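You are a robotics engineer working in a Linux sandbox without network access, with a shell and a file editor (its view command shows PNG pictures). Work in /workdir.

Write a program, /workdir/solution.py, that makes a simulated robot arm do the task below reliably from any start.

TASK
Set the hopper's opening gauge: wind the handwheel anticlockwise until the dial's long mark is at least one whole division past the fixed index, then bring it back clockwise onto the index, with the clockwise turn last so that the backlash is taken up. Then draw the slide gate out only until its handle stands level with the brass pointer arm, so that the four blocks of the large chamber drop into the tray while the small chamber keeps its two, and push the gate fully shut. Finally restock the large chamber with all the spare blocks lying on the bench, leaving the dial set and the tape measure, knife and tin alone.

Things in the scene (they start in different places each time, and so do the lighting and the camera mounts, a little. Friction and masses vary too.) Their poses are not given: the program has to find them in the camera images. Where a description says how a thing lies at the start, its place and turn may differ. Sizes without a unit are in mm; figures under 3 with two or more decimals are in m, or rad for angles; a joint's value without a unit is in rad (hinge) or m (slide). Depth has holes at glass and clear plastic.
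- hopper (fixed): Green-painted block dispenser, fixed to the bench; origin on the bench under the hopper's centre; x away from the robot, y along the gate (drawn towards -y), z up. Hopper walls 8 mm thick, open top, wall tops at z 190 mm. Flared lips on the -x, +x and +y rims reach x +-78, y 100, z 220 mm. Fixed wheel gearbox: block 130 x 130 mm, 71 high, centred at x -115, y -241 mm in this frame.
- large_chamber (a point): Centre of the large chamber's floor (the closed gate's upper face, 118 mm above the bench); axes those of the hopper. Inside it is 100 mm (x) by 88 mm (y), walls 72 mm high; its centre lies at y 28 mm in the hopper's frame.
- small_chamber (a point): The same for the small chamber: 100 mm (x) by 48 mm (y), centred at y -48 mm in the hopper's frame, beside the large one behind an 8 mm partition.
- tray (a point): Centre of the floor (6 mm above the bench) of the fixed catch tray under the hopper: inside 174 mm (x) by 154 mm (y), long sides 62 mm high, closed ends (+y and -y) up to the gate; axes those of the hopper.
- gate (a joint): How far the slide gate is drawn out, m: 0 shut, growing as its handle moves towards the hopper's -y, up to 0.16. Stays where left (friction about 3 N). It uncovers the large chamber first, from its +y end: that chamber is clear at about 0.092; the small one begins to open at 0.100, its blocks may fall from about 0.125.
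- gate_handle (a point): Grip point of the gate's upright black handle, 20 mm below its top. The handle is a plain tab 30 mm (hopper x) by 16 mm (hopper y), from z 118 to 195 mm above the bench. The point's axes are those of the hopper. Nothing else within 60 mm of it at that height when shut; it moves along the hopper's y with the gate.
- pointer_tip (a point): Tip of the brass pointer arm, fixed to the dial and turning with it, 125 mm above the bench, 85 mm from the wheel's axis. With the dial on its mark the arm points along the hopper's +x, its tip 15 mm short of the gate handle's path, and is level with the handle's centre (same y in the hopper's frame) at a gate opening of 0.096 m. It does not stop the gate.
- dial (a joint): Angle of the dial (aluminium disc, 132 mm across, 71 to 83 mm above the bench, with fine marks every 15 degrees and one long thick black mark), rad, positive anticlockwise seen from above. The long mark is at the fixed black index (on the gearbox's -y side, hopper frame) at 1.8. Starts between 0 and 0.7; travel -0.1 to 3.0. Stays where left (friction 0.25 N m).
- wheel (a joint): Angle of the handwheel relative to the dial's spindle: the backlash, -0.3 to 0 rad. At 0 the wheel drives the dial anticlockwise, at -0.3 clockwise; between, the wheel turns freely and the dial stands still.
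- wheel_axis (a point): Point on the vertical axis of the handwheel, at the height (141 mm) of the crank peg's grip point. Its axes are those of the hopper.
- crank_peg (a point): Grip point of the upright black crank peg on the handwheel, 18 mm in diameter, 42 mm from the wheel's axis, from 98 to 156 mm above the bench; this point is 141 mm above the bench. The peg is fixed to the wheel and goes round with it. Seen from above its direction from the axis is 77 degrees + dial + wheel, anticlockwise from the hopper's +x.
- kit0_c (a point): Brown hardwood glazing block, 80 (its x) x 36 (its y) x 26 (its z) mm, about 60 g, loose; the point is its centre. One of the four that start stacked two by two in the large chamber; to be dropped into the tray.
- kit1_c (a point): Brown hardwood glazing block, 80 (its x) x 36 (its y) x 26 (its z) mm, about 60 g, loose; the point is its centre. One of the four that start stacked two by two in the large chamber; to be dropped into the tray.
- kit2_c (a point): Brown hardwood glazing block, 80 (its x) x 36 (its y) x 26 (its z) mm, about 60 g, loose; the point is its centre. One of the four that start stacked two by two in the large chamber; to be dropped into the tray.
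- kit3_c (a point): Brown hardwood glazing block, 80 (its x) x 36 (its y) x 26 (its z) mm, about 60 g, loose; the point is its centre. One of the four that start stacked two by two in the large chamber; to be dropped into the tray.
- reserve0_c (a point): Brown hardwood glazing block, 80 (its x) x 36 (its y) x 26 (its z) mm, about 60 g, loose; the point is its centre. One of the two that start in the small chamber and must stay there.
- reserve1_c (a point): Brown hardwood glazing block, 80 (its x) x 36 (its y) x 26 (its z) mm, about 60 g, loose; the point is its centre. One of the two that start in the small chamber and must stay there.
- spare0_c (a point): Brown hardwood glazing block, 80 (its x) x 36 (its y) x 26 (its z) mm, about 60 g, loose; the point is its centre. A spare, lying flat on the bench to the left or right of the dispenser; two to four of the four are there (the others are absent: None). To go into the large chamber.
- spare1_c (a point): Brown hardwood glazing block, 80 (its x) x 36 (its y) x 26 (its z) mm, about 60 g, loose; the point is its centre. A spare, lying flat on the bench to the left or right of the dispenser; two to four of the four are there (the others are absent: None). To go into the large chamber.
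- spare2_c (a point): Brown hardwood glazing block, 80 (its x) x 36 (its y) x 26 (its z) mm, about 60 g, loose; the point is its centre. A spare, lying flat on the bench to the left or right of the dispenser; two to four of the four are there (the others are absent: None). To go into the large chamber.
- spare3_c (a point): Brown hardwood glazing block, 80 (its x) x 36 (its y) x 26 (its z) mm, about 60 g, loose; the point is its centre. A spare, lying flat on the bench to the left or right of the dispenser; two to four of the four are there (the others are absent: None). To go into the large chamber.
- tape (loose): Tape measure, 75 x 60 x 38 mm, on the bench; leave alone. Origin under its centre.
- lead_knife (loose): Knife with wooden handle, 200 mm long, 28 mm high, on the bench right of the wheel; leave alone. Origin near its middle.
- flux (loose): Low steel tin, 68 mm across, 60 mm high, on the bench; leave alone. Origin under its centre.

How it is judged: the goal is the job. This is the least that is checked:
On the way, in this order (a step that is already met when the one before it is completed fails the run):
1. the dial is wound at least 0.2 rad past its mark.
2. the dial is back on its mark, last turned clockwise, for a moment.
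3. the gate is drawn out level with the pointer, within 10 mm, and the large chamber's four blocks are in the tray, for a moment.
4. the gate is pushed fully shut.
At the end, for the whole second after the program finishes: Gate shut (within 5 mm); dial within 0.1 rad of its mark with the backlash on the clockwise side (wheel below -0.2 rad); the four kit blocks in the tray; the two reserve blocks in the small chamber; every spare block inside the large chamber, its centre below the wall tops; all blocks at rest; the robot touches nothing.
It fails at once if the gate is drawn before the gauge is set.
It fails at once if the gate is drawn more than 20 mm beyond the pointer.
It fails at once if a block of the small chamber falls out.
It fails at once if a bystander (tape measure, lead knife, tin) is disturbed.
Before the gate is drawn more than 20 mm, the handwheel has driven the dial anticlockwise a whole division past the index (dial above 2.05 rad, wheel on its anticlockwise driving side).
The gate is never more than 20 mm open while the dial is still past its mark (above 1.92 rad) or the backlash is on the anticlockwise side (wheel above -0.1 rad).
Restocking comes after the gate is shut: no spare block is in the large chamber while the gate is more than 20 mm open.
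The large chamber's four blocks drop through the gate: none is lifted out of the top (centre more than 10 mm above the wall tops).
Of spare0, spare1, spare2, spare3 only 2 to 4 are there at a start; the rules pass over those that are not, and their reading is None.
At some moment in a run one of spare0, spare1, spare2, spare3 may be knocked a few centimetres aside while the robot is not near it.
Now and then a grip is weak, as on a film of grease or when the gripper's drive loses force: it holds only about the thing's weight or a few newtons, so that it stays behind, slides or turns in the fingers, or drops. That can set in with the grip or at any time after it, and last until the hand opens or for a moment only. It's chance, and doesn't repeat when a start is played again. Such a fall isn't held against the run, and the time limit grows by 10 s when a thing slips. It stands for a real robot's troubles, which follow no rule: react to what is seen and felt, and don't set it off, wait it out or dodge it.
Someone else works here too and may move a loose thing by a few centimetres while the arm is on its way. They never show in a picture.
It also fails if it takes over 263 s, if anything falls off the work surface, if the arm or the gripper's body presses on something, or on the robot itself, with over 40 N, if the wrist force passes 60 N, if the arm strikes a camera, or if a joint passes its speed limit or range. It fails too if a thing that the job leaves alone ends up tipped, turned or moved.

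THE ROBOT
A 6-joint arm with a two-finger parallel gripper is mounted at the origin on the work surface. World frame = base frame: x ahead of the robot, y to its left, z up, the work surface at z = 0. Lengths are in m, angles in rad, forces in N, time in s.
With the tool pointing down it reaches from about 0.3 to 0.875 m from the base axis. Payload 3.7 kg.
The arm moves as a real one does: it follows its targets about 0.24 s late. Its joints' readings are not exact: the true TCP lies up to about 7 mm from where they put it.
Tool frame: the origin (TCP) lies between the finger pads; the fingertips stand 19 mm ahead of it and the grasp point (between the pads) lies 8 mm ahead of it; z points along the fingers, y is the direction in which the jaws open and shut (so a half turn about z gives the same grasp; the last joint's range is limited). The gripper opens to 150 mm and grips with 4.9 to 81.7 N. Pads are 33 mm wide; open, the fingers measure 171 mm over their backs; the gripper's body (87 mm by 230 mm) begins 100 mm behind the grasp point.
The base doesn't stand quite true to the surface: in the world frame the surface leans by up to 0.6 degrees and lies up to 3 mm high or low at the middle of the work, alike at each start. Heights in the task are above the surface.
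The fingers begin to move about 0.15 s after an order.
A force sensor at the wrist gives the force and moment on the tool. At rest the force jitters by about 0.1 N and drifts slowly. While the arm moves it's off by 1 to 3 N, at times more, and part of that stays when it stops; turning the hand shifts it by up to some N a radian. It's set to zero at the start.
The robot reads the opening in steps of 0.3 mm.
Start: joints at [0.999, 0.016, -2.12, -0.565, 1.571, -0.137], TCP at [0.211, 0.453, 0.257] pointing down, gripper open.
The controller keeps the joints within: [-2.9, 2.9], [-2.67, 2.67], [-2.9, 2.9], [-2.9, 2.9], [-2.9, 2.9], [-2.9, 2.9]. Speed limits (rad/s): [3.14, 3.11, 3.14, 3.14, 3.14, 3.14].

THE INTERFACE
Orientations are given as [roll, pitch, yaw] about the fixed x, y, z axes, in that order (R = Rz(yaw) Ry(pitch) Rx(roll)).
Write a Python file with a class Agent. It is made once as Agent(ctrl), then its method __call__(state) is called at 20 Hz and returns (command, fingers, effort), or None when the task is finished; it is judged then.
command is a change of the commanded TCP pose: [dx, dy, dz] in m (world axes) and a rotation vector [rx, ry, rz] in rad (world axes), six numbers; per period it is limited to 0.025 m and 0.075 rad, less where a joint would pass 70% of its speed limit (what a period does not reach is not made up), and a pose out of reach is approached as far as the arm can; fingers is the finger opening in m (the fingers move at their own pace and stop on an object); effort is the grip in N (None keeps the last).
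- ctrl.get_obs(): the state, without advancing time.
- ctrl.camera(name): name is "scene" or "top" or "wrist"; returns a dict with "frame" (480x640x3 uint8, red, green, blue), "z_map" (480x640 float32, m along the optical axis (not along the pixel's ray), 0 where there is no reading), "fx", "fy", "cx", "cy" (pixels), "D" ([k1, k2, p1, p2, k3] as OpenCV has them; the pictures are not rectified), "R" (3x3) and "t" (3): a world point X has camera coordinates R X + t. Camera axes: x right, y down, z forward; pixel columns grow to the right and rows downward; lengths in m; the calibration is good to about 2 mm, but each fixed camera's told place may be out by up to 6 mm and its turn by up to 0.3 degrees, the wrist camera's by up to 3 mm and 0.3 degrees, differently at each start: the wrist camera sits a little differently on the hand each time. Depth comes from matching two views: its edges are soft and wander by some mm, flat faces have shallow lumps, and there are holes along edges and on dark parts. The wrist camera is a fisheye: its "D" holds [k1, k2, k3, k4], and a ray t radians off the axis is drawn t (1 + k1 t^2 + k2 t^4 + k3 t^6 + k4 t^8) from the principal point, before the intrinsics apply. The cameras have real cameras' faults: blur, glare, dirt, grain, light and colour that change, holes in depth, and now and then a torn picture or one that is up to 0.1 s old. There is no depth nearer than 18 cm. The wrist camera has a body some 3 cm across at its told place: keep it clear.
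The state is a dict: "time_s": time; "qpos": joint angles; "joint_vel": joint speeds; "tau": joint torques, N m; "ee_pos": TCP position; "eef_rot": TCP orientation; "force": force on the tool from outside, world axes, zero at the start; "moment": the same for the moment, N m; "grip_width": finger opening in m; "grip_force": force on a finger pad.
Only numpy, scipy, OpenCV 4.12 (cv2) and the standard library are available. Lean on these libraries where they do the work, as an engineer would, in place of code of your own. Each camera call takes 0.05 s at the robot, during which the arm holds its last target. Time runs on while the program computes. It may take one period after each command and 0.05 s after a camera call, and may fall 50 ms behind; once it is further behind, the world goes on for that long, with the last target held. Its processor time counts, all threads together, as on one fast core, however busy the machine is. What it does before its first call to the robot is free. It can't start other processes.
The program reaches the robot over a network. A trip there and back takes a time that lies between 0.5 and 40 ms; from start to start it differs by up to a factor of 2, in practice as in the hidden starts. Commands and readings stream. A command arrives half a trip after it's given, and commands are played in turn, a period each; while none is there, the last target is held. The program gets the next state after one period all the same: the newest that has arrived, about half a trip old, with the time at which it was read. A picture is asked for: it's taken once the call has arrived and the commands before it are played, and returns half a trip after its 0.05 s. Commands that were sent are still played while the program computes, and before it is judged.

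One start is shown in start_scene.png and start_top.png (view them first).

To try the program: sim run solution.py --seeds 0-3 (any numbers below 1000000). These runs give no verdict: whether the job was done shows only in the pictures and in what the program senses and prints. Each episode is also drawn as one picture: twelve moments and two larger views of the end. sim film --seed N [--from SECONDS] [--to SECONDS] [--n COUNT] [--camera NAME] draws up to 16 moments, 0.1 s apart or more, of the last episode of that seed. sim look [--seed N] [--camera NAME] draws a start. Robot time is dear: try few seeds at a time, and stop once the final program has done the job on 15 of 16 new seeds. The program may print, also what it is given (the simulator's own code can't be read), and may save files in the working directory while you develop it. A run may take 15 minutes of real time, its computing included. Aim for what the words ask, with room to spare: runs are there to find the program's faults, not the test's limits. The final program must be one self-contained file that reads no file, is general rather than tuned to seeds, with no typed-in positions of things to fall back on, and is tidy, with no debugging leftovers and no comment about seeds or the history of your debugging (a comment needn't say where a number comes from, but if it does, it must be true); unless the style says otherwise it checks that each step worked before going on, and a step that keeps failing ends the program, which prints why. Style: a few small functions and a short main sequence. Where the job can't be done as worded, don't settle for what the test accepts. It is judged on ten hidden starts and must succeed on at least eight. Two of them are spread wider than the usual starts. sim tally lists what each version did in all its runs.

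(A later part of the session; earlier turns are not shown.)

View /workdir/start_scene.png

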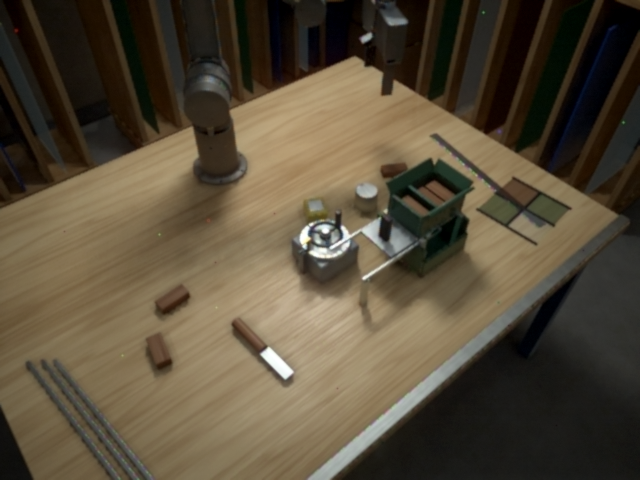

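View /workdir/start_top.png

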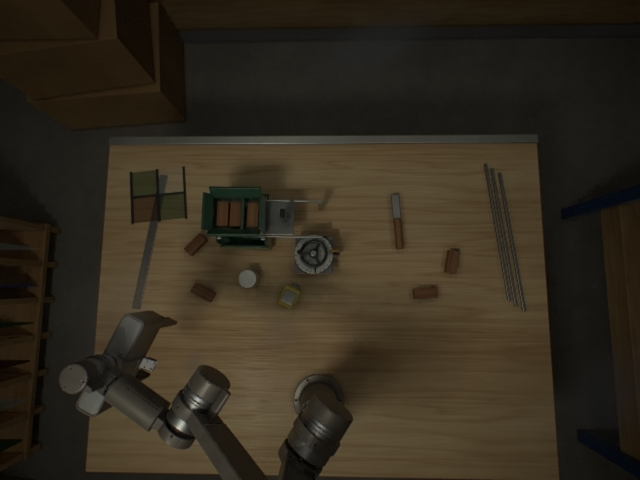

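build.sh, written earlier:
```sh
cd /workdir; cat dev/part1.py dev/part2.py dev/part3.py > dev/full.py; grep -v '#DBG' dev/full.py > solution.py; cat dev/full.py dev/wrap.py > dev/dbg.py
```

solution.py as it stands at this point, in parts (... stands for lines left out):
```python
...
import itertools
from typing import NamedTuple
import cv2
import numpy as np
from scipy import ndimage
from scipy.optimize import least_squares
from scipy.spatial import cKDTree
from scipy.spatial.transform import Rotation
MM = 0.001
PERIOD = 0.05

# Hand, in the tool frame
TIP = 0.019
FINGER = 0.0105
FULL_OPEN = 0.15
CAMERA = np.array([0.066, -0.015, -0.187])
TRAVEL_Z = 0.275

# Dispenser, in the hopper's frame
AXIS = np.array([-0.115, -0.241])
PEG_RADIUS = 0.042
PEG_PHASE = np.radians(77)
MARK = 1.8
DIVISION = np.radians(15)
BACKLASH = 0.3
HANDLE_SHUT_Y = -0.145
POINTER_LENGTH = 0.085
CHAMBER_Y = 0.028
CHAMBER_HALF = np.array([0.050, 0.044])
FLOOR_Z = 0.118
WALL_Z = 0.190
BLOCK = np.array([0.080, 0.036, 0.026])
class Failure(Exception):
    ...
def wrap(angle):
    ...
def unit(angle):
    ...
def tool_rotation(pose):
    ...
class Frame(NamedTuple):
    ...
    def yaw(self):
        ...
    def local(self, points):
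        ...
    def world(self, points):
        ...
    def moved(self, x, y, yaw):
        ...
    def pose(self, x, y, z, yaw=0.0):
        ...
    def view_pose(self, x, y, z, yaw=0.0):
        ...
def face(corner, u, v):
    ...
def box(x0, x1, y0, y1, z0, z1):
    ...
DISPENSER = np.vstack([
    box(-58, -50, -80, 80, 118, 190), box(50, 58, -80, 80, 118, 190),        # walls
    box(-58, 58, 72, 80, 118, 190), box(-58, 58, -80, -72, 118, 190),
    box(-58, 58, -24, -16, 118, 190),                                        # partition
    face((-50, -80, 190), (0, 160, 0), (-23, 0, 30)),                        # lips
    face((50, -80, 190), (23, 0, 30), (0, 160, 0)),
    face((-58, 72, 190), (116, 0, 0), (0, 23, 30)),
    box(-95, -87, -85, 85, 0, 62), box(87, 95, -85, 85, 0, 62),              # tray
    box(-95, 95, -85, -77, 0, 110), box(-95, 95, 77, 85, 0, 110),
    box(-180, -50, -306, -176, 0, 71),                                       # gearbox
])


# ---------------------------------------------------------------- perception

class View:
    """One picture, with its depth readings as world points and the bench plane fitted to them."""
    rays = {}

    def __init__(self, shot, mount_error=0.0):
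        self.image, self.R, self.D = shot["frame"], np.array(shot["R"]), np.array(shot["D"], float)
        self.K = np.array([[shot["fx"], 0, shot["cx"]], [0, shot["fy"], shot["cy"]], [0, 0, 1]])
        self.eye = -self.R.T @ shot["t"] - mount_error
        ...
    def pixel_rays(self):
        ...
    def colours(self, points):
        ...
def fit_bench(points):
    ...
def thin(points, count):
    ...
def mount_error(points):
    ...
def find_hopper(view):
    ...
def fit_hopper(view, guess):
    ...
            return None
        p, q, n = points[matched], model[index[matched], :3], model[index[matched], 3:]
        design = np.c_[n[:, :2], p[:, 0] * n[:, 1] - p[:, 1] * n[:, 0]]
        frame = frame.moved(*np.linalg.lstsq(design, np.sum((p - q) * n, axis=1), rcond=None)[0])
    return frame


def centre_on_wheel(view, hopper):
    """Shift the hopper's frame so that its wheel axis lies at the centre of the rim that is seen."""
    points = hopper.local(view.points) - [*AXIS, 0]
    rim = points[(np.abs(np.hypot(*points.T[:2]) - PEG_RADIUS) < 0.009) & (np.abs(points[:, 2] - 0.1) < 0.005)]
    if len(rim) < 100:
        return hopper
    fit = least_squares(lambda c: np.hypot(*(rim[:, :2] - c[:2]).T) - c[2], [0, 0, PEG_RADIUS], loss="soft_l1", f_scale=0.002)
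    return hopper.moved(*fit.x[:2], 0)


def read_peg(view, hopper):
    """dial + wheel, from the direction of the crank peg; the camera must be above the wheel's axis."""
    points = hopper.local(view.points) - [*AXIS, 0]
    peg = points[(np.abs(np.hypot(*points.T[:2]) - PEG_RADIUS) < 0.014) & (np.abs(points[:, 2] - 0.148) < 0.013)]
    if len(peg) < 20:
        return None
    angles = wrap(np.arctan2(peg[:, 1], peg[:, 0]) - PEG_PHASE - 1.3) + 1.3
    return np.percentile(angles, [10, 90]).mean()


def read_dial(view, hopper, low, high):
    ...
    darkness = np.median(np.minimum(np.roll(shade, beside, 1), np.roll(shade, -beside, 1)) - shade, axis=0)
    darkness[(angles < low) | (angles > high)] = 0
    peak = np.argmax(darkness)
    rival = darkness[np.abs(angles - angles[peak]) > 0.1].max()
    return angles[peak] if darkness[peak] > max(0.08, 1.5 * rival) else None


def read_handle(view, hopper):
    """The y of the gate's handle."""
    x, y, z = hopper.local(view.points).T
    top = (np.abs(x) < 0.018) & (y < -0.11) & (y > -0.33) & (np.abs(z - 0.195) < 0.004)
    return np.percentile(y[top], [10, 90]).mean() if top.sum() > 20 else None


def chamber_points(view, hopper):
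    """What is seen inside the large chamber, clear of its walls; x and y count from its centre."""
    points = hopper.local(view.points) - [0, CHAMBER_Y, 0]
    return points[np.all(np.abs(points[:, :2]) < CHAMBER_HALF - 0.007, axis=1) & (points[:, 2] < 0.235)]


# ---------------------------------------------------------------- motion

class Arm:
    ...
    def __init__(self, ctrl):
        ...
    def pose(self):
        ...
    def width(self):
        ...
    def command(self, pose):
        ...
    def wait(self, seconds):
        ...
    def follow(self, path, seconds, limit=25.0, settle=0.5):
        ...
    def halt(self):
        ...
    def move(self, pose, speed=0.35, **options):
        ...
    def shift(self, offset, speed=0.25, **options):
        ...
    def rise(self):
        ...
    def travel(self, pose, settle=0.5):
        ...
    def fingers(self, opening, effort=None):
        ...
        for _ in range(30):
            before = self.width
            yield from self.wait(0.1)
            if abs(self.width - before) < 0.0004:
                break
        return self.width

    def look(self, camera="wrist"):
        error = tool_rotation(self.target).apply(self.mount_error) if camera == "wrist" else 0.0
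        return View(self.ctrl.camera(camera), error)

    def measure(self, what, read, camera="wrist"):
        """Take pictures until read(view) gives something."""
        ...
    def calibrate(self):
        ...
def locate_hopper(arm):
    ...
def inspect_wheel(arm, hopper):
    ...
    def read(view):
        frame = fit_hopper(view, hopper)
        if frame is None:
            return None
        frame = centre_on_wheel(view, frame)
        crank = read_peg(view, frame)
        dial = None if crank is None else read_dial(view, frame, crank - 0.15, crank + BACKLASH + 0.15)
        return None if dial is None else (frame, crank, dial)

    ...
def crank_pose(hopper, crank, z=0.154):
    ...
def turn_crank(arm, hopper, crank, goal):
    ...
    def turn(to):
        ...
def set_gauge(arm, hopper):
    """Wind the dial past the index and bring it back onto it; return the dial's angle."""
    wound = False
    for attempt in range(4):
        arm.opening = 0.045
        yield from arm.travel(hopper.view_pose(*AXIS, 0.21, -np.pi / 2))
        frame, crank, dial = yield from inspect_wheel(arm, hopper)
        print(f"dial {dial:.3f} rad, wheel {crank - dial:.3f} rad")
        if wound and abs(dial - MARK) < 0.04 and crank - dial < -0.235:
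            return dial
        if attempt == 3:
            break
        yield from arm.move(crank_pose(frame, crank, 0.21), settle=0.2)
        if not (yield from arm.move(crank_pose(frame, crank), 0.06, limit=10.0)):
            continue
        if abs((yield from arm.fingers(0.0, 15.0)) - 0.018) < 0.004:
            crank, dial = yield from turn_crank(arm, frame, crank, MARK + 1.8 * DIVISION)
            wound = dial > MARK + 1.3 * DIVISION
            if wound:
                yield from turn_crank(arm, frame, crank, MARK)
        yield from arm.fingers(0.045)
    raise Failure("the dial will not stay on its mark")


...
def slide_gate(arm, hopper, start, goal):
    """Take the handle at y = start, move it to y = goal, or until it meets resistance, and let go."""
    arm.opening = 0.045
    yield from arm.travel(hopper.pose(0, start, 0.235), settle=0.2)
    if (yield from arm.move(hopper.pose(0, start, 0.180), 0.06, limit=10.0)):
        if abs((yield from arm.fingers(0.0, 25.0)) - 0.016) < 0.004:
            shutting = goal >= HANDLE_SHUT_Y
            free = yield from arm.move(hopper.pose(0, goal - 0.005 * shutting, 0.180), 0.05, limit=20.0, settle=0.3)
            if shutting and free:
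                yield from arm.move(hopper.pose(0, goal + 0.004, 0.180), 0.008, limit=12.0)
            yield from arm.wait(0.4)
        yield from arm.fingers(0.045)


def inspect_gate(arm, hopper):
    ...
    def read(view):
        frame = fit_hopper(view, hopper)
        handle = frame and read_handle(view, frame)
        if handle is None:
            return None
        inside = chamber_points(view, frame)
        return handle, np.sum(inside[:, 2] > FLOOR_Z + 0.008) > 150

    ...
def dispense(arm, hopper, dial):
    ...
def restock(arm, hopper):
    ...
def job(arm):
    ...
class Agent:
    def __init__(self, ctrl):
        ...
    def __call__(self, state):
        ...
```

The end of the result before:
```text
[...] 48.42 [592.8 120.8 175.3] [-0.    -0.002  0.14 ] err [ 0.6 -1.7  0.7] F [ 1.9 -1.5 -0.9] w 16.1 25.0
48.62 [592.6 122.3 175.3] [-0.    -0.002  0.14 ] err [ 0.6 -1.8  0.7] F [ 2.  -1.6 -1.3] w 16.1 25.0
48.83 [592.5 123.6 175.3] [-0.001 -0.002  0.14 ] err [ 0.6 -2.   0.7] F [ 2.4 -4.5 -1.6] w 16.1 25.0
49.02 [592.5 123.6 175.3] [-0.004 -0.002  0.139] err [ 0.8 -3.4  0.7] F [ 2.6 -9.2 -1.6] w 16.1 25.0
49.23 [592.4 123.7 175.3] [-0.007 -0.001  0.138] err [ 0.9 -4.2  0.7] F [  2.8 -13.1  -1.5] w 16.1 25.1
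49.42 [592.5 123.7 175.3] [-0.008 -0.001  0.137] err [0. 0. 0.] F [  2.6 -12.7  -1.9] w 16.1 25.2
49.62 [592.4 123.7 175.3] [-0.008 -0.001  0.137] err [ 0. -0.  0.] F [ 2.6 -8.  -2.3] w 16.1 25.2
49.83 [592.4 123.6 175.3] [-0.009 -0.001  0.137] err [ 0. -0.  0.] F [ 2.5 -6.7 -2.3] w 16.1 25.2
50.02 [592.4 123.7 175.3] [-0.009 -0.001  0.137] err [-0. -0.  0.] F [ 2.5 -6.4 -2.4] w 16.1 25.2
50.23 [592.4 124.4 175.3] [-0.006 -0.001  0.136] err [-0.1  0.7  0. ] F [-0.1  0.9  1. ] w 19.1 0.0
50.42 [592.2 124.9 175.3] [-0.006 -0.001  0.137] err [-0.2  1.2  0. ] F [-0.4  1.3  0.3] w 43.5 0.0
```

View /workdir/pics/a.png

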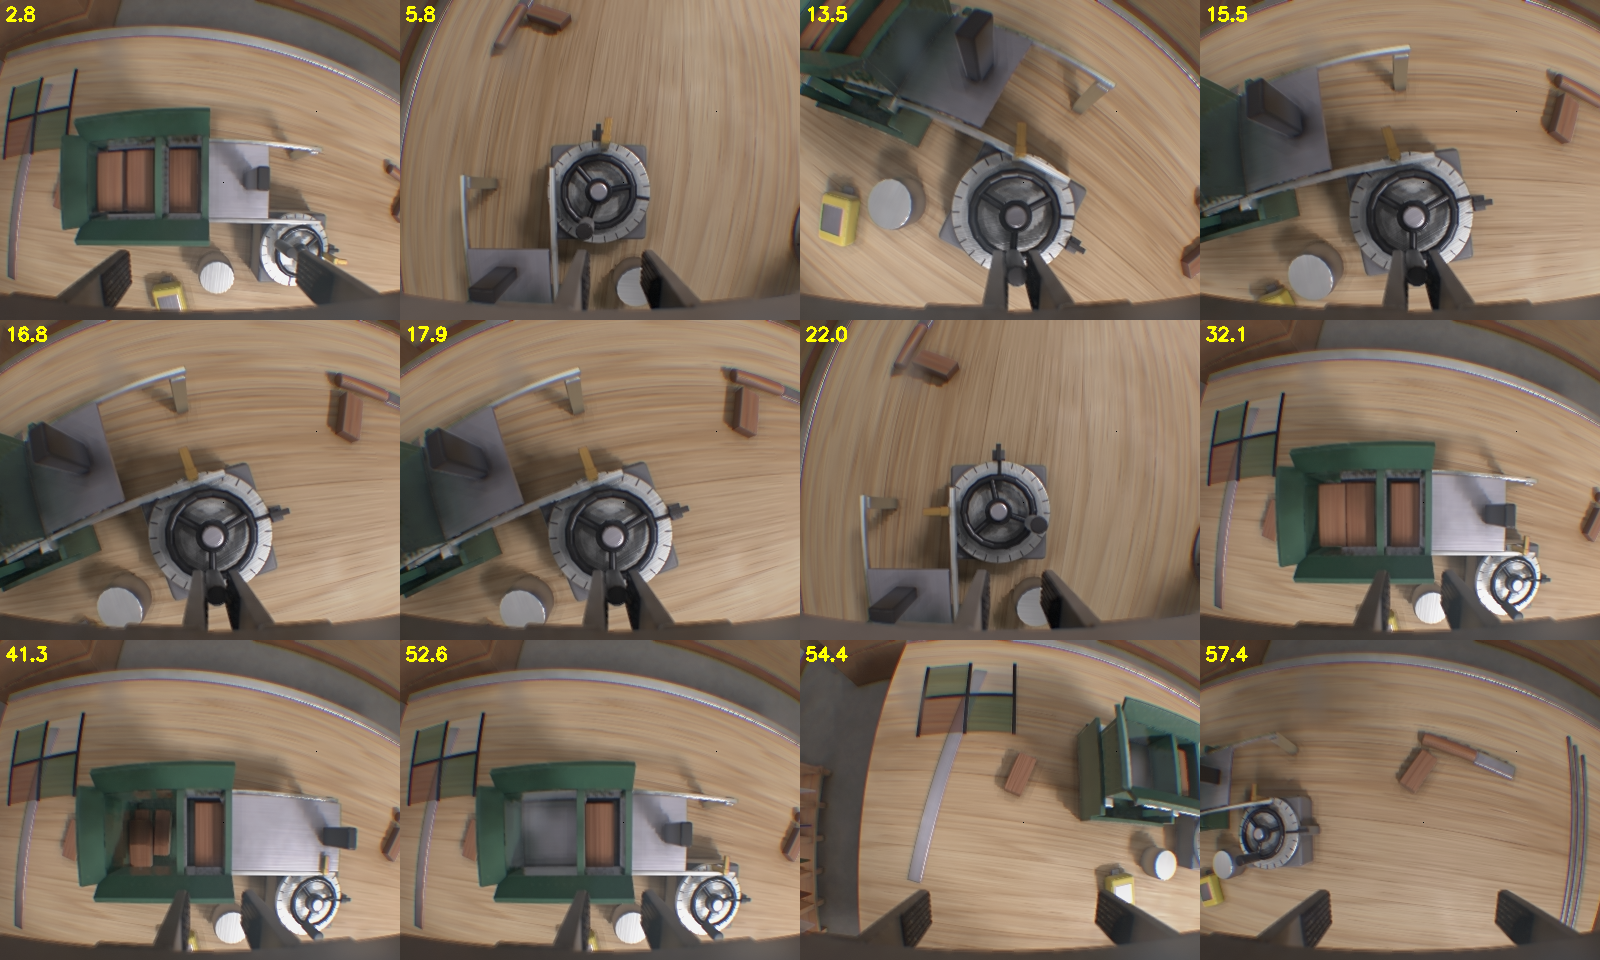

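```bash
cd /workdir; cat > dev/t2.py <<'E'
from full import *
import pickle,glob,time
def V(s): return View(s[2],tool_rotation(s[3]).apply(s[4]) if s[0]=='wrist' else 0.)
if __name__=='__main__':
  for f in sorted(glob.glob('data/r_*')):
    shots,L=pickle.load(open(f,'rb')); print(shots[-1][4])
    h=fit_hopper(V(shots[4]),find_hopper(V(shots[3])))
    for s in shots[5:]:
        if abs(s[3][2]-.21)<.01:
            v=V(s); g=v.bench.moved(*v.bench.local(h.t)[:2],h.yaw)
            for i in range(2):
                g=centre_on_wheel(v,g); c=read_peg(v,g); print(s[1],h.local(g.world([*AXIS,0]))[:2]-AXIS,c,read_dial(v,g,c-.15,c+.5)-c)
  T=[]
  d=[pickle.load(open(f,'rb')) for f in sorted(glob.glob('data/c1*'))]
  for v,c in [(V(shots[-1]),(.62,-.3)),(V(shots[-2]),(.6,.42)),(View(d[0]['w'][3][0]),(.56,-.22)),(View(d[1]['w'][3][0]),(.58,-.3))]:
    P=v.bench.local(v.points); 
    g=np.stack(np.meshgrid(c[0]+np.arange(.12,-.12,-.0006),c[1]+np.arange(.12,-.12,-.0006),indexing='ij'),-1)
    dd,i=cKDTree(P[:,:2]).query(g); H=P[i,2]; im=cv2.applyColorMap(np.clip((H+.005)/.045*255,0,255).astype('u1'),cv2.COLORMAP_TURBO); im[dd>.002]=0
    C=v.colours(v.bench.world(np.dstack([g,np.full(g.shape[:2],.026)])))[...,::-1].astype('u1')
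    T.append(np.vstack([im,C]))
  cv2.imwrite('pics/a.png',np.hstack(T))
E
python3 dev/t2.py
```

View /workdir/pics/a.png

```text
[ 0.00011901 -0.00056625  0.        ]
dial 0.409 0.77 0.09
5.8167 [0.00242687 0.00241148] 0.2943780621891485 0.11499999999999977
dial 0.413 0.78 0.08
5.8167 [0.0025497  0.00257077] 0.29772760655111574 0.11499999999999977
dial 1.773 0.88 0.18
21.425 [0.0024186  0.00245646] 1.4680834296400664 0.30499999999998617
dial 1.772 0.88 0.18
21.425 [0.00251267 0.00260058] 1.4723116228975308 0.2999999999999863
[-0.00115798 -0.00030686  0.        ]
dial 0.085 0.81 0.14
5.7667 [0.00081917 0.00081956] -0.11470290442930936 0.2000000000000005
dial 0.086 0.82 0.14
5.7667 [0.00085524 0.00087727] -0.11436525894160575 0.2000000000000005
dial 1.786 0.95 0.18
22.0333 [0.00072908 0.00084565] 1.4758910872788276 0.30999999999998606
dial 1.787 0.94 0.18
22.0333 [0.00073733 0.00088184] 1.4768548061553513 0.30999999999998606
```

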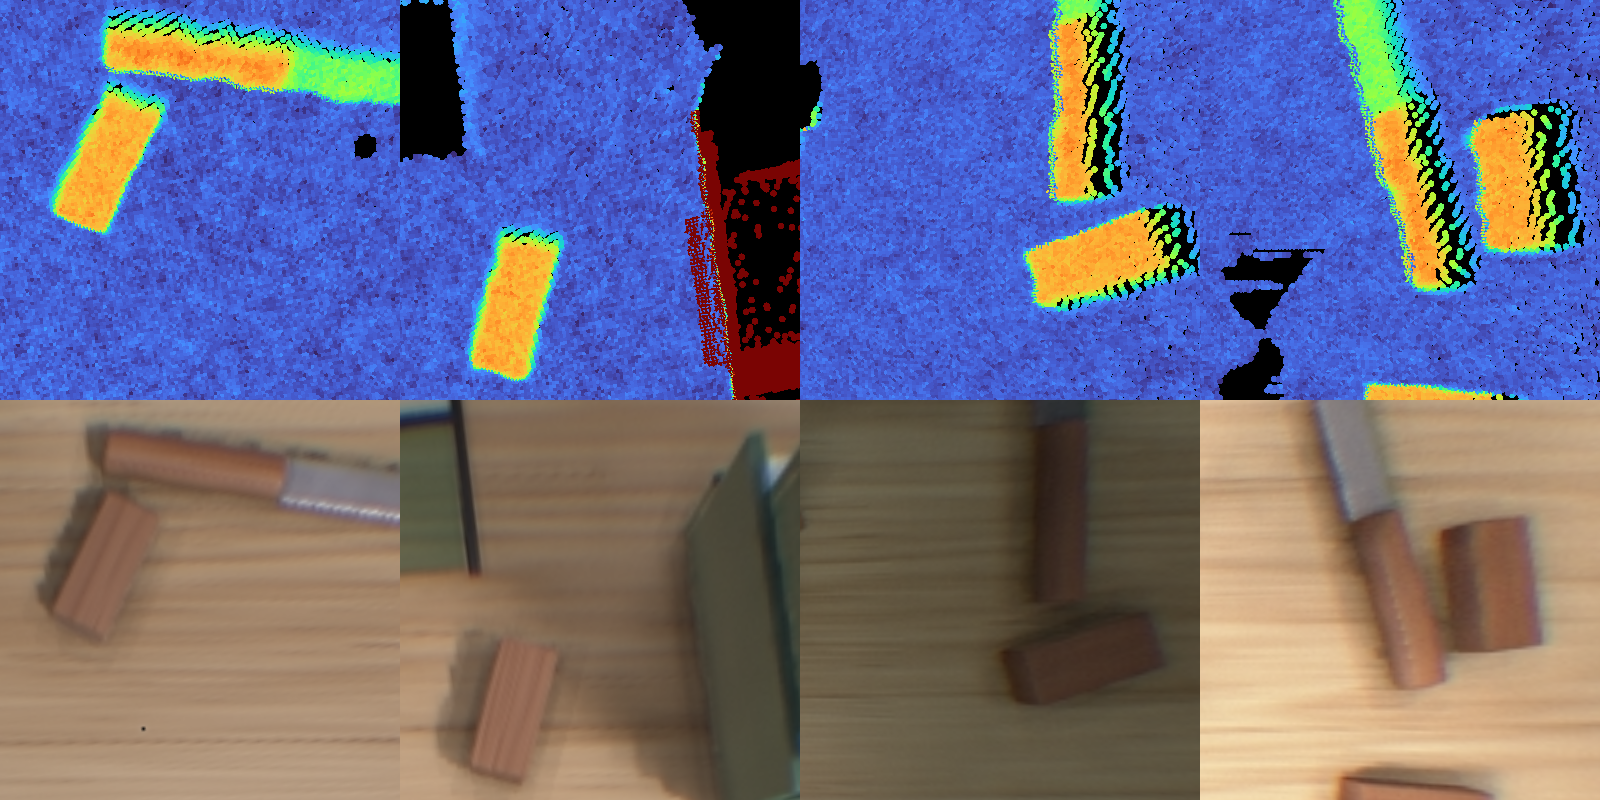

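```bash
cd /workdir; python3 - <<'E'
import re
s=open('dev/part1.py').read()
def rep(a,b):
    global s
    assert s.count(a)==1,(a,s.count(a)); s=s.replace(a,b)
def between(a,b,new):
    global s
    i=s.index(a); j=s.index(b,i); s=s[:i]+new+s[j:]
between('def centre_on_wheel','def read_peg','''def centre_on_wheel(view, hopper):
    """Shift the hopper's frame so that the wheel's axis lies at the centre of the rim seen from above."""
    frame = view.bench.moved(*view.bench.local(hopper.t)[:2], hopper.yaw)
    for _ in range(2):
        points = frame.local(view.points) - [*AXIS, 0]
        rim = points[(np.abs(np.hypot(*points.T[:2]) - PEG_RADIUS) < 0.009) & (np.abs(points[:, 2] - 0.1) < 0.005)]
        if len(rim) < 300:
            return None
        circle = least_squares(lambda c: np.hypot(*(rim[:, :2] - c[:2]).T) - c[2], [0, 0, PEG_RADIUS],
                               loss="soft_l1", f_scale=0.002).x
        frame = frame.moved(*circle[:2], 0)
    return frame


''')
between('def read_handle','def chamber_points','''def read_handle(view, hopper):
    """The y of the gate handle's centre, from its face towards the hopper or else from its top."""
    x, y, z = hopper.local(view.points).T
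    path = (np.abs(x) < 0.012) & (y < -0.11) & (y > -0.33)
    side, top = path & (z > 0.135) & (z < 0.187), path & (np.abs(z - 0.195) < 0.004)
    if side.sum() > 60:
        return np.percentile(y[side], 65) - 0.008
    return np.median(y[top]) if top.sum() > 20 else None


''')
between('        frame = fit_hopper(view, hopper)\n        if frame is None:','        dial = None if crank','''        frame = centre_on_wheel(view, hopper)
        crank = frame and read_peg(view, frame)
        print("wheel centre", np.round(hopper.local(frame.world([*AXIS, 0]))[:2] - AXIS, 4))  #DBG
''')
rep('''    def look(self, camera''','''    def cage(self, thickness):
        """Close on a guided handle, then ease off so that it can slide; return whether it is there."""
        width = yield from self.fingers(0.0, 10.0)
        if abs(width - thickness) > 0.004:
            return False
        yield from self.fingers(width + 0.001, 50.0)
        return True

    def look(self, camera''')
rep('if abs((yield from arm.fingers(0.0, 15.0)) - 0.018) < 0.004:','if (yield from arm.cage(0.018)):')
rep('if abs((yield from arm.fingers(0.0, 25.0)) - 0.016) < 0.004:','if (yield from arm.cage(0.016)):')
rep('''

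# ---------------------------------------------------------------- perception
''','''
# The same with the parts that move or are too thin to fit to, as points that the hand must keep clear of
FIXTURE = np.vstack([
    DISPENSER, box(-58, 58, 95, 100, 212, 220), box(-78, -73, -80, 80, 212, 220), box(73, 78, -80, 80, 212, 220),
    box(-66, 66, -175, -80, 110, 120), box(-15, 15, -153, -137, 118, 195),   # gate, handle
    box(-66, -58, -270, -175, 110, 120), box(58, 66, -270, -175, 110, 120),  # rails
    box(50, 66, -270, -250, 0, 120),                                         # rail post
    box(-166, -64, -292, -190, 71, 113), box(-166, -144, -240, -218, 98, 156),   # wheel, peg
    box(-122, -108, -328, -306, 0, 92), box(-60, -30, -247, -235, 120, 130),     # index, pointer
])[:, :3]


# ---------------------------------------------------------------- perception
''')
open('dev/part1.py','w').write(s)
E
cat > dev/part2.py <<'E'

# ---------------------------------------------------------------- finding the spares

class Block(NamedTuple):
    centre: np.ndarray  # x, y in the frame of the bench
    yaw: float
    size: np.ndarray    # as it lies: length, width, height

    def gap(self, points):
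        """Signed distance of points from the block's outline, seen from above."""
        offset = points[..., :2] - self.centre
        along = np.stack([offset @ unit(self.yaw), offset @ unit(self.yaw + np.pi / 2)], axis=-1)
        return np.max(np.abs(along) - self.size[:2] / 2, axis=-1)


def loose_points(view, hopper):
    """The points of a view in the frame of its bench, without the dispenser and anything tall."""
    x, y, z = hopper.local(view.points).T
    fixed = (np.abs(x) < 0.098) & (np.abs(y) < 0.088) | (np.abs(x - AXIS[0]) < 0.069) & (np.abs(y - AXIS[1]) < 0.069)
    return view.bench.local(view.points[~fixed & (z < 0.09)])


def find_blocks(points, near=None):
    """Match each face of a block against the height map; near limits the search to around one place."""
    cell = 0.003
    if near is not None:
        points = points[np.all(np.abs(points[:, :2] - near) < 0.13, axis=1)]
    if len(points) < 500:
        return []
    corner = points[:, :2].min(axis=0)
    cells = tuple(np.round((points[:, :2] - corner) / cell).astype(int).T)
    heights = np.full(np.max(cells, axis=1) + 1, -1.0, np.float32)
    np.maximum.at(heights, cells, points[:, 2])
    heights = np.where(heights > -1, heights, ndimage.maximum_filter(heights, 3))
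    grid = np.moveaxis(np.mgrid[-19:20, -19:20], 0, -1) * cell
    yaws = np.radians(np.arange(0, 180, 7.5))
    blocks = []
    for size in (BLOCK, BLOCK[[0, 2, 1]], BLOCK[[1, 2, 0]]):
        top = (np.abs(heights - size[2]) < 0.004).astype(np.float32)
        evidence = top + np.float32(0.5) * (heights < -0.5)
        scores = []
        for yaw in yaws:
            gap = Block(np.zeros(2), yaw, size).gap(grid)
            inside, around = gap < -0.002, (gap > 0.004) & (gap < 0.012)
            scores.append(cv2.filter2D(evidence, -1, inside / inside.sum()) - cv2.filter2D(top, -1, 1.2 * around / around.sum()))
        score, turn = np.max(scores, axis=0), np.argmax(scores, axis=0)
        while score.max() > 0.7:
            i, j = np.unravel_index(score.argmax(), score.shape)
            print("   match", np.round(corner + cell * np.array([i, j]), 3), size, round(score.max(), 2))  #DBG
            blocks.append(refine_block(points, Block(corner + cell * np.array([i, j]), yaws[turn[i, j]], size)))
            score[max(i - 10, 0):i + 11, max(j - 10, 0):j + 11] = 0
    return blocks


def refine_block(points, block):
    points = thin(points[block.gap(points) < 0.008], 2000)
    on_top = np.clip((points[:, 2] - block.size[2] + 0.011) / 0.008, 0, 1)
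    misfit = lambda q: 0.5 - 0.5 * np.tanh(Block(q[:2], q[2], block.size).gap(points) / 0.002) - on_top
    q = least_squares(misfit, [*block.centre, block.yaw], x_scale=[1, 1, 30], max_nfev=15).x
    return Block(q[:2], q[2], block.size)


def nearest_block(points, place):
    blocks = [b for b in find_blocks(points, place) if np.linalg.norm(b.centre - place) < 0.09]
    return min(blocks, key=lambda b: np.linalg.norm(b.centre - place), default=None)


def obstacles(points, block, fixture):
    """Points near the block that are neither bench nor block, without stray depth readings."""
    points = points[(points[:, 2] > 0.007) & (block.gap(points) > 0.005)]
    voxels, counts = np.unique(np.round(points / 0.004).astype(int) + 500, axis=0, return_counts=True)
    points = np.vstack([(voxels[counts >= 3] - 500) * 0.004, fixture[::3]])
    return points[block.gap(points) < 0.3]


# ---------------------------------------------------------------- choosing a grasp

class Grasp(NamedTuple):
    pose: np.ndarray  # in the frame of the bench
    opening: float
    square: bool      # upright, across the block's middle: fit to go into the chamber

    def backed(self, distance):
        return self.pose - np.r_[tool_rotation(self.pose).apply([0, 0, distance]), 0, 0, 0]


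def clearance(grasp, points, enough):
    """Least distance between the hand and the points, at the grasp and on the way to it."""
    reach = grasp.opening / 2 + FINGER
    low, high = np.transpose([
        [(-0.0165, -reach, -0.092), (0.0165, reach, TIP)],   # fingers and the space between them
        [(-0.035, -0.120, -0.215), (0.035, 0.120, -0.087)],  # body
        [(-0.062, -0.030, -0.145), (0.0, 0.030, -0.087)],    # knob on the body
        [(0.0, -0.040, -0.212), (0.092, 0.010, -0.162)],     # camera
        [(-0.055, -0.055, -0.335), (0.055, 0.055, -0.215)],  # wrist
    ], (1, 0, 2))
    local = tool_rotation(grasp.pose).inv()
    offsets = local.apply(points - grasp.pose[:3])
    way = [(0, 0, -back) for back in np.linspace(0, APPROACH, 3)]
    way += [way[-1] + local.apply([0, 0, up]) for up in (0.05, 0.1, 0.15)]
    least = np.inf
    for place in way:
        p = (offsets - place)[:, None]
        least = min(least, np.maximum(low - p, p - high).max(axis=2).min())
        if least < enough:
            break
    return least


def within_reach(pose):
    """Whether the arm can take the pose, and back out of it, with its wrist clear of the bench."""
    back = -tool_rotation(pose).apply([0, 0, 1])[:2]
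    bearing = np.arctan2(pose[1], pose[0])
    radii = np.linalg.norm(pose[:2] + np.outer([0.27, 0.27 + APPROACH], back), axis=1)
    return radii.min() > 0.3 and radii.max() < 0.85 and back @ unit(bearing) > -0.5 and abs(pose[5] - bearing + 0.15) < 2.5


def grasp_options(block):
    """Grasps from the plainest to the most contorted."""
    options = []
    for across, flip, pitch, twist, slide, play in itertools.product(
            (1, 0), (0, 1), (0, 15, -15, 25, -25, 35, -35, 45, -45), (0, 15, -15, 30, -30), (0, 18, -18), (12, 5)):
        if across == 0 and (twist or slide) or block.size[0] < BLOCK[0] and slide:
            continue
        square = across == 1 and pitch == twist == slide == 0
        cost = 100 * (not square) + abs(pitch) + 2 * abs(twist) + abs(slide) + 20 * (across == 0) + 12 * (play == 5)
        yaw = wrap(block.yaw + np.pi / 2 * (across == 0) + np.pi * flip + np.radians(twist))
        options.append((cost + abs(yaw), across, yaw, np.radians(pitch), np.radians(abs(twist)), slide * MM, play * MM, square))
    for _, across, yaw, pitch, twist, slide, play, square in sorted(options):
        tip_z = block.size[2] - GRIP_DEPTH + 0.007 * abs(np.sin(pitch))
        tip = np.r_[block.centre + slide * unit(block.yaw) - 0.006 * np.sin(pitch) * unit(yaw), tip_z, 0, pitch, yaw]
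        span = block.size[across] / np.cos(twist) + 0.045 * np.tan(twist)
        grasp = Grasp(Grasp(tip, 0, False).backed(TIP), span + 2 * play, square)
        if within_reach(grasp.pose):
            yield grasp


def choose_grasp(block, points):
    """The plainest grasp with room to spare, or failing that the roomiest one that is free at all."""
    best, room = None, 0.0
    for grasp in grasp_options(block):
        gap = clearance(grasp, points, room)
        if gap > room:
            best, room = grasp, gap
        if room > 0.004:
            break
    print("   grasp", best and np.round(best.pose, 3), best and (round(best.opening, 3), best.square), round(room, 4))  #DBG
    return best


def free_spot(points, blocked, fixture, start):
    """The place nearest to start with bare bench all round, well away from the dispenser."""
    spots = start + np.mgrid[-0.3:0.3:0.015, -0.3:0.3:0.015].reshape(2, -1).T
    distance = lambda others, places: cKDTree(others[:, :2]).query(places, distance_upper_bound=0.2)[0]
    spots = spots[np.abs(np.linalg.norm(spots, axis=1) - 0.56) < 0.14]
    ring = spots[:, None] + 0.05 * unit(np.arange(8) * np.pi / 4).T
    seen = np.mean(distance(thin(points[np.abs(points[:, 2]) < 0.005], 20000), ring) < 0.015, axis=1) > 0.8
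    room = np.minimum(distance(blocked, spots) - 0.075, distance(fixture[fixture[:, 2] > 0.1][::5], spots) - 0.15)
    spots = spots[seen & (room > 0)]
    return spots[np.argsort(np.linalg.norm(spots - start, axis=1))]


# ---------------------------------------------------------------- restocking

def survey(arm, hopper):
    """Where the spares lie, seen from either side of the dispenser."""
    places = []
    for y in sorted((0.24, -0.42), key=lambda y: abs(y - hopper.local(arm.target[:3])[1])):
        pose = hopper.view_pose(-0.09, y, 0.31)
        pose[:2] *= max(1, 0.38 / np.linalg.norm(pose[:2]))
        arm.opening = FULL_OPEN
        yield from arm.travel(pose, settle=0.4)
        found = find_blocks(np.vstack([loose_points(arm.look(), hopper) for _ in range(2)]))
        places += [b.centre for b in found if all(np.linalg.norm(b.centre - p) > 0.025 for p in places)]
    return places


def to_world(bench, pose):
    return np.r_[bench.world(pose[:3]), pose[3:]]


def pick(arm, hopper, place):
    """Find the block near place and take it. Return (bench, grasp, spots to put it down), or None."""
    aside = hopper.local(np.r_[place, 0])
    aside[1] += 0.03 * (0 < aside[1] < 0.17)
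    arm.opening = 0.11
    yield from arm.travel(hopper.view_pose(*aside[:2], TRAVEL_Z + 0.01), settle=0.4)
    views = [arm.look() for _ in range(2)]
    bench = views[0].bench
    fixture = bench.local(hopper.world(FIXTURE))
    points = loose_points(views[0], hopper)
    block = nearest_block(np.vstack([points, loose_points(views[1], hopper)]), place)
    if block is None:
        return None
    place[:] = block.centre
    blocked = obstacles(points, block, fixture)
    grasp = choose_grasp(block, blocked)
    if grasp is None:
        return None
    spots = free_spot(points, blocked, fixture, block.centre)
    drops = (grasp._replace(pose=grasp.pose + np.r_[spot - block.centre, 0, 0, 0, 0]) for spot in spots)
    drop = next((d for d in drops if within_reach(d.pose) and clearance(d, blocked, 0.01) > 0.01), None)

    arm.opening = grasp.opening
    yield from arm.travel(to_world(bench, grasp.backed(APPROACH)), settle=0.45)
    view = arm.look()
    close = loose_points(view, hopper)
    close = close[close[:, 2] < block.size[2] + 0.04]
    again = nearest_block(close, place)
    print("   again", again and (np.round(again.centre - block.centre, 4), round(again.yaw - block.yaw, 3), round(clearance(grasp, obstacles(close, again, fixture), 0), 4)), np.round(view.bench.world([*place, 0]) - bench.world([*place, 0]), 4))  #DBG
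    if again is None or np.linalg.norm(again.centre - block.centre) > 0.006 or abs(np.sin(again.yaw - block.yaw)) > 0.12:
        return None
    grasp = grasp._replace(pose=grasp.pose + np.r_[again.centre - block.centre, 0, 0, 0, 0])
    if clearance(grasp, obstacles(close, again, fixture), 0) < -0.002:
        return None
    reached = ((yield from arm.move(to_world(view.bench, grasp.backed(0.028)), 0.15, limit=10.0, settle=0.15))
               and (yield from arm.move(to_world(view.bench, grasp.pose), 0.04, limit=7.0, settle=0.3)))
    held = reached and (yield from arm.fingers(0.0, 30.0)) > 0.02
    if not held:
        yield from arm.fingers(grasp.opening)
    yield from arm.move(to_world(bench, grasp.backed(APPROACH)), 0.15, settle=0.1)
    return (bench, grasp, drop) if held else None


def put_down(arm, bench, drop):
    """Set the held block on the bench, lowering by feel in case it has shifted in the fingers."""
    above = to_world(bench, drop.backed(APPROACH))
    yield from arm.travel(above, settle=0.2)
    if (yield from arm.move(to_world(bench, drop.backed(0.04)), 0.12, limit=8.0, settle=0.15)):
        yield from arm.move(to_world(bench, drop.backed(0.001)), 0.035, limit=8.0, settle=0.3)
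    yield from arm.fingers(arm.width + 0.024)
    yield from arm.move(above, 0.2, settle=0.1)


def read_held(view, arm):
    """The held block's offset along tool x and the tool z of its top, or None if it does not lie square."""
    x, y, z = tool_rotation(arm.pose).inv().apply(view.points - arm.pose[:3]).T
    top = (np.abs(y) < arm.width / 2 - 0.004) & (x > -0.012) & (x < 0.07) & (np.abs(z - 0.005) < 0.02)
    if top.sum() < 200:
        return None
    flat = top & (np.abs(z - np.median(z[top])) < 0.008)
    slope, level = np.polyfit(x[flat], z[flat], 1)
    offset = np.percentile(x[flat], 98) + 0.001 - BLOCK[0] / 2
    print("   held", top.sum(), round(slope, 3), round(level, 4), round(offset, 4), round(arm.width, 4))  #DBG
    return (offset, level) if abs(slope) < 0.12 and abs(offset) < 0.018 else None


def height_under(points, half_x, y0, y1):
    under = points[(np.abs(points[:, 0]) < half_x) & (points[:, 1] > y0) & (points[:, 1] < y1), 2]
    return np.percentile(under, 90) if len(under) > 15 else FLOOR_Z


def choose_slot(points, width):
    """Where the next block goes: its y in the chamber, the height it will rest on, and that under the fingers."""
    side = CHAMBER_HALF[1] - FINGER - width / 2
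    slots = []
    for y in (side - 0.008, -side + 0.003):
        rest = height_under(points, 0.036, y - width / 2 + 0.004, y + width / 2 - 0.004)
        fingers = max(height_under(points, 0.016, y + a * width / 2 + b, y + a * width / 2 + c)
                      for a, b, c in ((1, 0.002, 0.013), (-1, -0.013, -0.002)))
        slots.append((y, rest, fingers))
    return min(slots, key=lambda slot: slot[1] + 0.008 * (slot[0] < 0))


def push_to_wall(arm, chamber, y, rest, width):
    """Slide the block just released against the +y wall, so that the next one fits beside it."""
    above, beside = rest + BLOCK[2] * BLOCK[1] / width + TIP + 0.006, rest + TIP + 0.012
    start, end = y - width / 2 - FINGER - 0.005, CHAMBER_HALF[1] - width - FINGER
    yield from arm.move(chamber.pose(0, y, above), 0.12, settle=0.25)
    yield from arm.fingers(0.0, 10.0)
    if ((yield from arm.move(chamber.pose(0, start, above), 0.12, limit=8.0, settle=0.25))
            and (yield from arm.move(chamber.pose(0, start, beside), 0.04, limit=7.0, settle=0.2))):
        yield from arm.move(chamber.pose(0, end + 0.001, beside), 0.03, limit=6.0, settle=0.4)
        print("   pushed", np.round(chamber.local(arm.pose[:3]), 4), end, np.round(arm.state["force"], 1))  #DBG
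        yield from arm.move(chamber.pose(0, end - 0.006, beside + 0.005), settle=0.0)


def load(arm, hopper, more):
    """Lower the held block into the large chamber; return False if it no longer sits square in the fingers."""
    yield from arm.travel(hopper.view_pose(0, CHAMBER_Y - 0.01, TRAVEL_Z + 0.005))
    frame = yield from arm.measure("the hopper", lambda view: fit_hopper(view, hopper))
    view = arm.look()
    held = arm.width > 0.02 and (read_held(view, arm) or read_held(arm.look(), arm))
    if not held:
        return False
    chamber, width, (offset, level) = frame.moved(0, CHAMBER_Y, 0), arm.width, held
    y, rest, under_fingers = choose_slot(chamber_points(view, frame), width)
    seated = rest + level + BLOCK[2] * BLOCK[1] / width + 0.001
    z = max(seated, under_fingers + TIP + 0.003)
    print("   slot", np.round([y, rest, under_fingers, seated, z], 4), np.round(hopper.local(frame.t), 4), round(frame.yaw - hopper.yaw, 4))  #DBG
    yield from arm.move(chamber.pose(-offset, y, 0.26), 0.2, settle=0.2)
    free = yield from arm.move(chamber.pose(-offset, y, z + 0.02), 0.08, limit=9.0, settle=0.15)
    if free:
        yield from arm.move(chamber.pose(-offset, y, z), 0.025, limit=7.0, settle=0.4)
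    placed = arm.width > 0.02 and chamber.local(arm.pose[:3])[2] < seated + 0.005
    print("   release", np.round(chamber.local(arm.pose[:3]), 4), np.round(arm.state["force"], 1), round(arm.width, 4))  #DBG
    if arm.width > 0.02:
        yield from arm.fingers(width + 0.004)
    if placed and more and y > 0:
        yield from push_to_wall(arm, chamber, y, rest, width)
    yield from arm.rise()
    return True


def transfer(arm, hopper, place, more):
    """Bring the block near place into the chamber, by way of a free spot if it cannot be taken squarely."""
    for _ in range(4):
        taken = yield from pick(arm, hopper, place)
        if taken is None:
            continue
        bench, grasp, drop = taken
        if grasp.square and (yield from load(arm, hopper, more)):
            return True
        if arm.width < 0.02:
            print("the block slipped from the fingers")
            return False
        drop = drop or grasp
        yield from put_down(arm, bench, drop)
        place += drop.pose[:2] - grasp.pose[:2]
    return False


def restock(arm, hopper):
    """Load the spares until a survey finds the bench empty."""
    for _ in range(5):
        places = yield from survey(arm, hopper)
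        print(f"{len(places)} spare blocks on the bench")
        if not places:
            return
        for index, place in enumerate(places[::-1]):
            yield from transfer(arm, hopper, place, index + 1 < len(places))
    raise Failure("a spare block cannot be brought into the chamber")
E
sed -i 's/^TRAVEL_Z = 0.275/TRAVEL_Z = 0.275\nAPPROACH = 0.09\nGRIP_DEPTH = 0.015/' dev/part1.py
sh dev/build.sh
cat > dev/t3.py <<'E'
from t2 import *
import full
for f in sorted(glob.glob('data/r_*'))[-1:]:
    shots,L=pickle.load(open(f,'rb'))
    h=fit_hopper(V(shots[4]),find_hopper(V(shots[3])))
    for s in shots[4:]:
        v=V(s); t=time.time(); b=find_blocks(loose_points(v,h)); print(s[1],len(b),time.time()-t, read_handle(v,fit_hopper(v,h) or h))
for f in sorted(glob.glob('data/c1*')):
    d=pickle.load(open(f,'rb')); h=fit_hopper(View(d['w'][0][0]),find_hopper(View(d['top'])))
    for w in d['w'][:2]:
        v=View(w[0]); P=loose_points(v,h); B=find_blocks(P); print(len(B))
full.print=lambda *a:None
for hx,hy in((.57,.2),):
  h=Frame(np.eye(3),np.array([hx,hy,0])); fx=h.world(FIXTURE)
  for bx in(-.09,0,.06):
   for gap in(.005,.02,.05):
    o=[];t=time.time()
    for a in range(0,180,15):
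        y=np.radians(a); b=Block(np.array([hx+bx,hy+.085+gap+.04*abs(np.sin(y))+.018*abs(np.cos(y))]),y,BLOCK)
        P=obstacles(np.zeros((0,3)),b,fx); g=choose_grasp(b,P)
        o.append('   --    ' if g is None else '%3d/%2d/%d'%(np.degrees(g.pose[4]),np.degrees(abs(wrap(4*(g.pose[5]-y))/4)),min(9,clearance(g,P,0)*1000)))
    print(bx,gap,*o,round((time.time()-t)/12,2))
E
python3 dev/t3.py
```

```text
   match [ 0.63 -0.32] [0.08  0.036 0.026] 0.94
2.8 1 1.6757843494415283 -0.14430612063603385
   match [ 0.631 -0.319] [0.08  0.036 0.026] 0.95
5.7667 1 1.0322115421295166 -0.15574812013723394
   match [ 0.631 -0.318] [0.08  0.036 0.026] 0.98
13.475 1 1.5730574131011963 None
   match [ 0.642 -0.247] [0.08  0.036 0.026] 0.96
   match [ 0.705 -0.316] [0.08  0.036 0.026] 0.77
   match [0.366 0.221] [0.08  0.026 0.036] 0.71
15.4917 3 1.5767161846160889 -0.16054794728935834
   match [ 0.637 -0.244] [0.08  0.036 0.026] 0.94
16.7583 1 1.6879727840423584 -0.16039734712819603
   match [ 0.638 -0.245] [0.08  0.036 0.026] 0.88
17.8667 1 1.533398151397705 -0.16070580536172063
   match [ 0.643 -0.245] [0.08  0.036 0.026] 0.97
22.0333 1 0.9302957057952881 -0.14476956494975526
   match [ 0.64  -0.248] [0.08  0.036 0.026] 0.97
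32.1 1 1.5229592323303223 -0.1781068975456743
   match [ 0.64  -0.249] [0.08  0.036 0.026] 0.96
41.3083 1 1.353339672088623 -0.2439314067788824
   match [ 0.64  -0.251] [0.08  0.036 0.026] 0.98
52.625 1 1.5896852016448975 -0.14488491910066364
   match [0.535 0.471] [0.08  0.036 0.026] 0.96
   match [ 0.643 -0.252] [0.08  0.036 0.026] 0.91
54.3917 2 1.6776096820831299 -0.14570259356963083
   match [ 0.643 -0.244] [0.08  0.036 0.026] 0.97
57.3583 1 1.644547700881958 -0.1600519934135756
   match [ 0.52  -0.277] [0.08  0.036 0.026] 0.96
   match [0.412 0.308] [0.08  0.036 0.026] 0.95
   match [ 0.424 -0.49 ] [0.08  0.036 0.026] 0.81
   match [0.529 0.443] [0.08  0.036 0.026] 0.81
4
   match [ 0.52  -0.278] [0.08  0.036 0.026] 0.97
   match [ 0.418 -0.485] [0.08  0.036 0.026] 0.93
2
   match [ 0.447 -0.319] [0.08  0.036 0.026] 0.95
   match [ 0.588 -0.364] [0.08  0.036 0.026] 0.93
2
   match [ 0.587 -0.368] [0.08  0.036 0.026] 0.96
   match [ 0.446 -0.317] [0.08  0.036 0.026] 0.96
2
   match [0.505 0.333] [0.08  0.036 0.026] 0.98
   match [0.508 0.504] [0.08  0.036 0.026] 0.95
   match [ 0.508 -0.414] [0.08  0.036 0.026] 0.93
3
   match [ 0.509 -0.412] [0.08  0.036 0.026] 0.96
   match [0.506 0.503] [0.08  0.036 0.026] 0.95
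   match [ 0.548 -0.292] [0.08  0.036 0.026] 0.72
3
0
   match [0.461 0.348] [0.08  0.036 0.026] 0.72
1
-0.09 0.005  25/ 0/4  14/ 0/9  14/ 0/9  14/ 0/9  35/ 0/8  14/ 0/9  14/ 0/9  14/ 0/9  14/ 0/9  14/ 0/9 -14/ 0/9 -45/ 0/4 0.06
-0.09 0.02 -14/ 0/4 -25/ 0/4 -14/ 0/7 -14/ 0/9  25/ 0/9  14/ 0/9  14/ 0/9 -14/ 0/9 -14/ 0/9 -14/ 0/9 -14/ 0/8 -14/ 0/8 0.04
-0.09 0.05 -14/ 0/9   0/ 0/6   0/ 0/9   0/ 0/9  14/ 0/9   0/ 0/9   0/ 0/9   0/ 0/9   0/ 0/9   0/ 0/9   0/ 0/7 -14/ 0/9 0.02
0 0.005  25/ 0/4 -45/ 0/2  25/15/4  14/ 0/4  14/ 0/6  14/ 0/9  14/ 0/9  14/ 0/9  14/ 0/6 -14/ 0/4 -45/ 0/5  35/ 0/2 0.11
0 0.02  14/ 0/7  14/ 0/9  14/ 0/6  25/ 0/7  14/ 0/9  14/ 0/9  14/ 0/9 -14/ 0/4 -14/ 0/5 -25/ 0/7  14/ 0/6  14/ 0/9 0.03
0 0.05 -14/ 0/9 -14/ 0/9  14/ 0/4  14/ 0/9   0/ 0/4   0/ 0/8   0/ 0/9   0/ 0/8   0/ 0/4 -14/ 0/9 -14/ 0/4  14/ 0/9 0.04
0.06 0.005  25/ 0/4 -45/ 0/2  14/ 0/4  14/ 0/4  14/ 0/9  14/ 0/9  14/ 0/9  14/ 0/9 -35/ 0/9 -45/ 0/7 -25/29/4  25/ 0/4 0.14
0.06 0.02  14/ 0/7  14/ 0/7  14/ 0/8  14/ 0/9  14/ 0/9  14/ 0/9  14/ 0/9 -14/ 0/4 -25/ 0/9 -45/ 0/7  14/ 0/9  14/ 0/9 0.03
0.06 0.05  14/ 0/7  14/ 0/8  14/ 0/9   0/ 0/7   0/ 0/7   0/ 0/9   0/ 0/9   0/ 0/6 -14/ 0/9   0/ 0/7  14/ 0/9  14/ 0/9 0.02
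```

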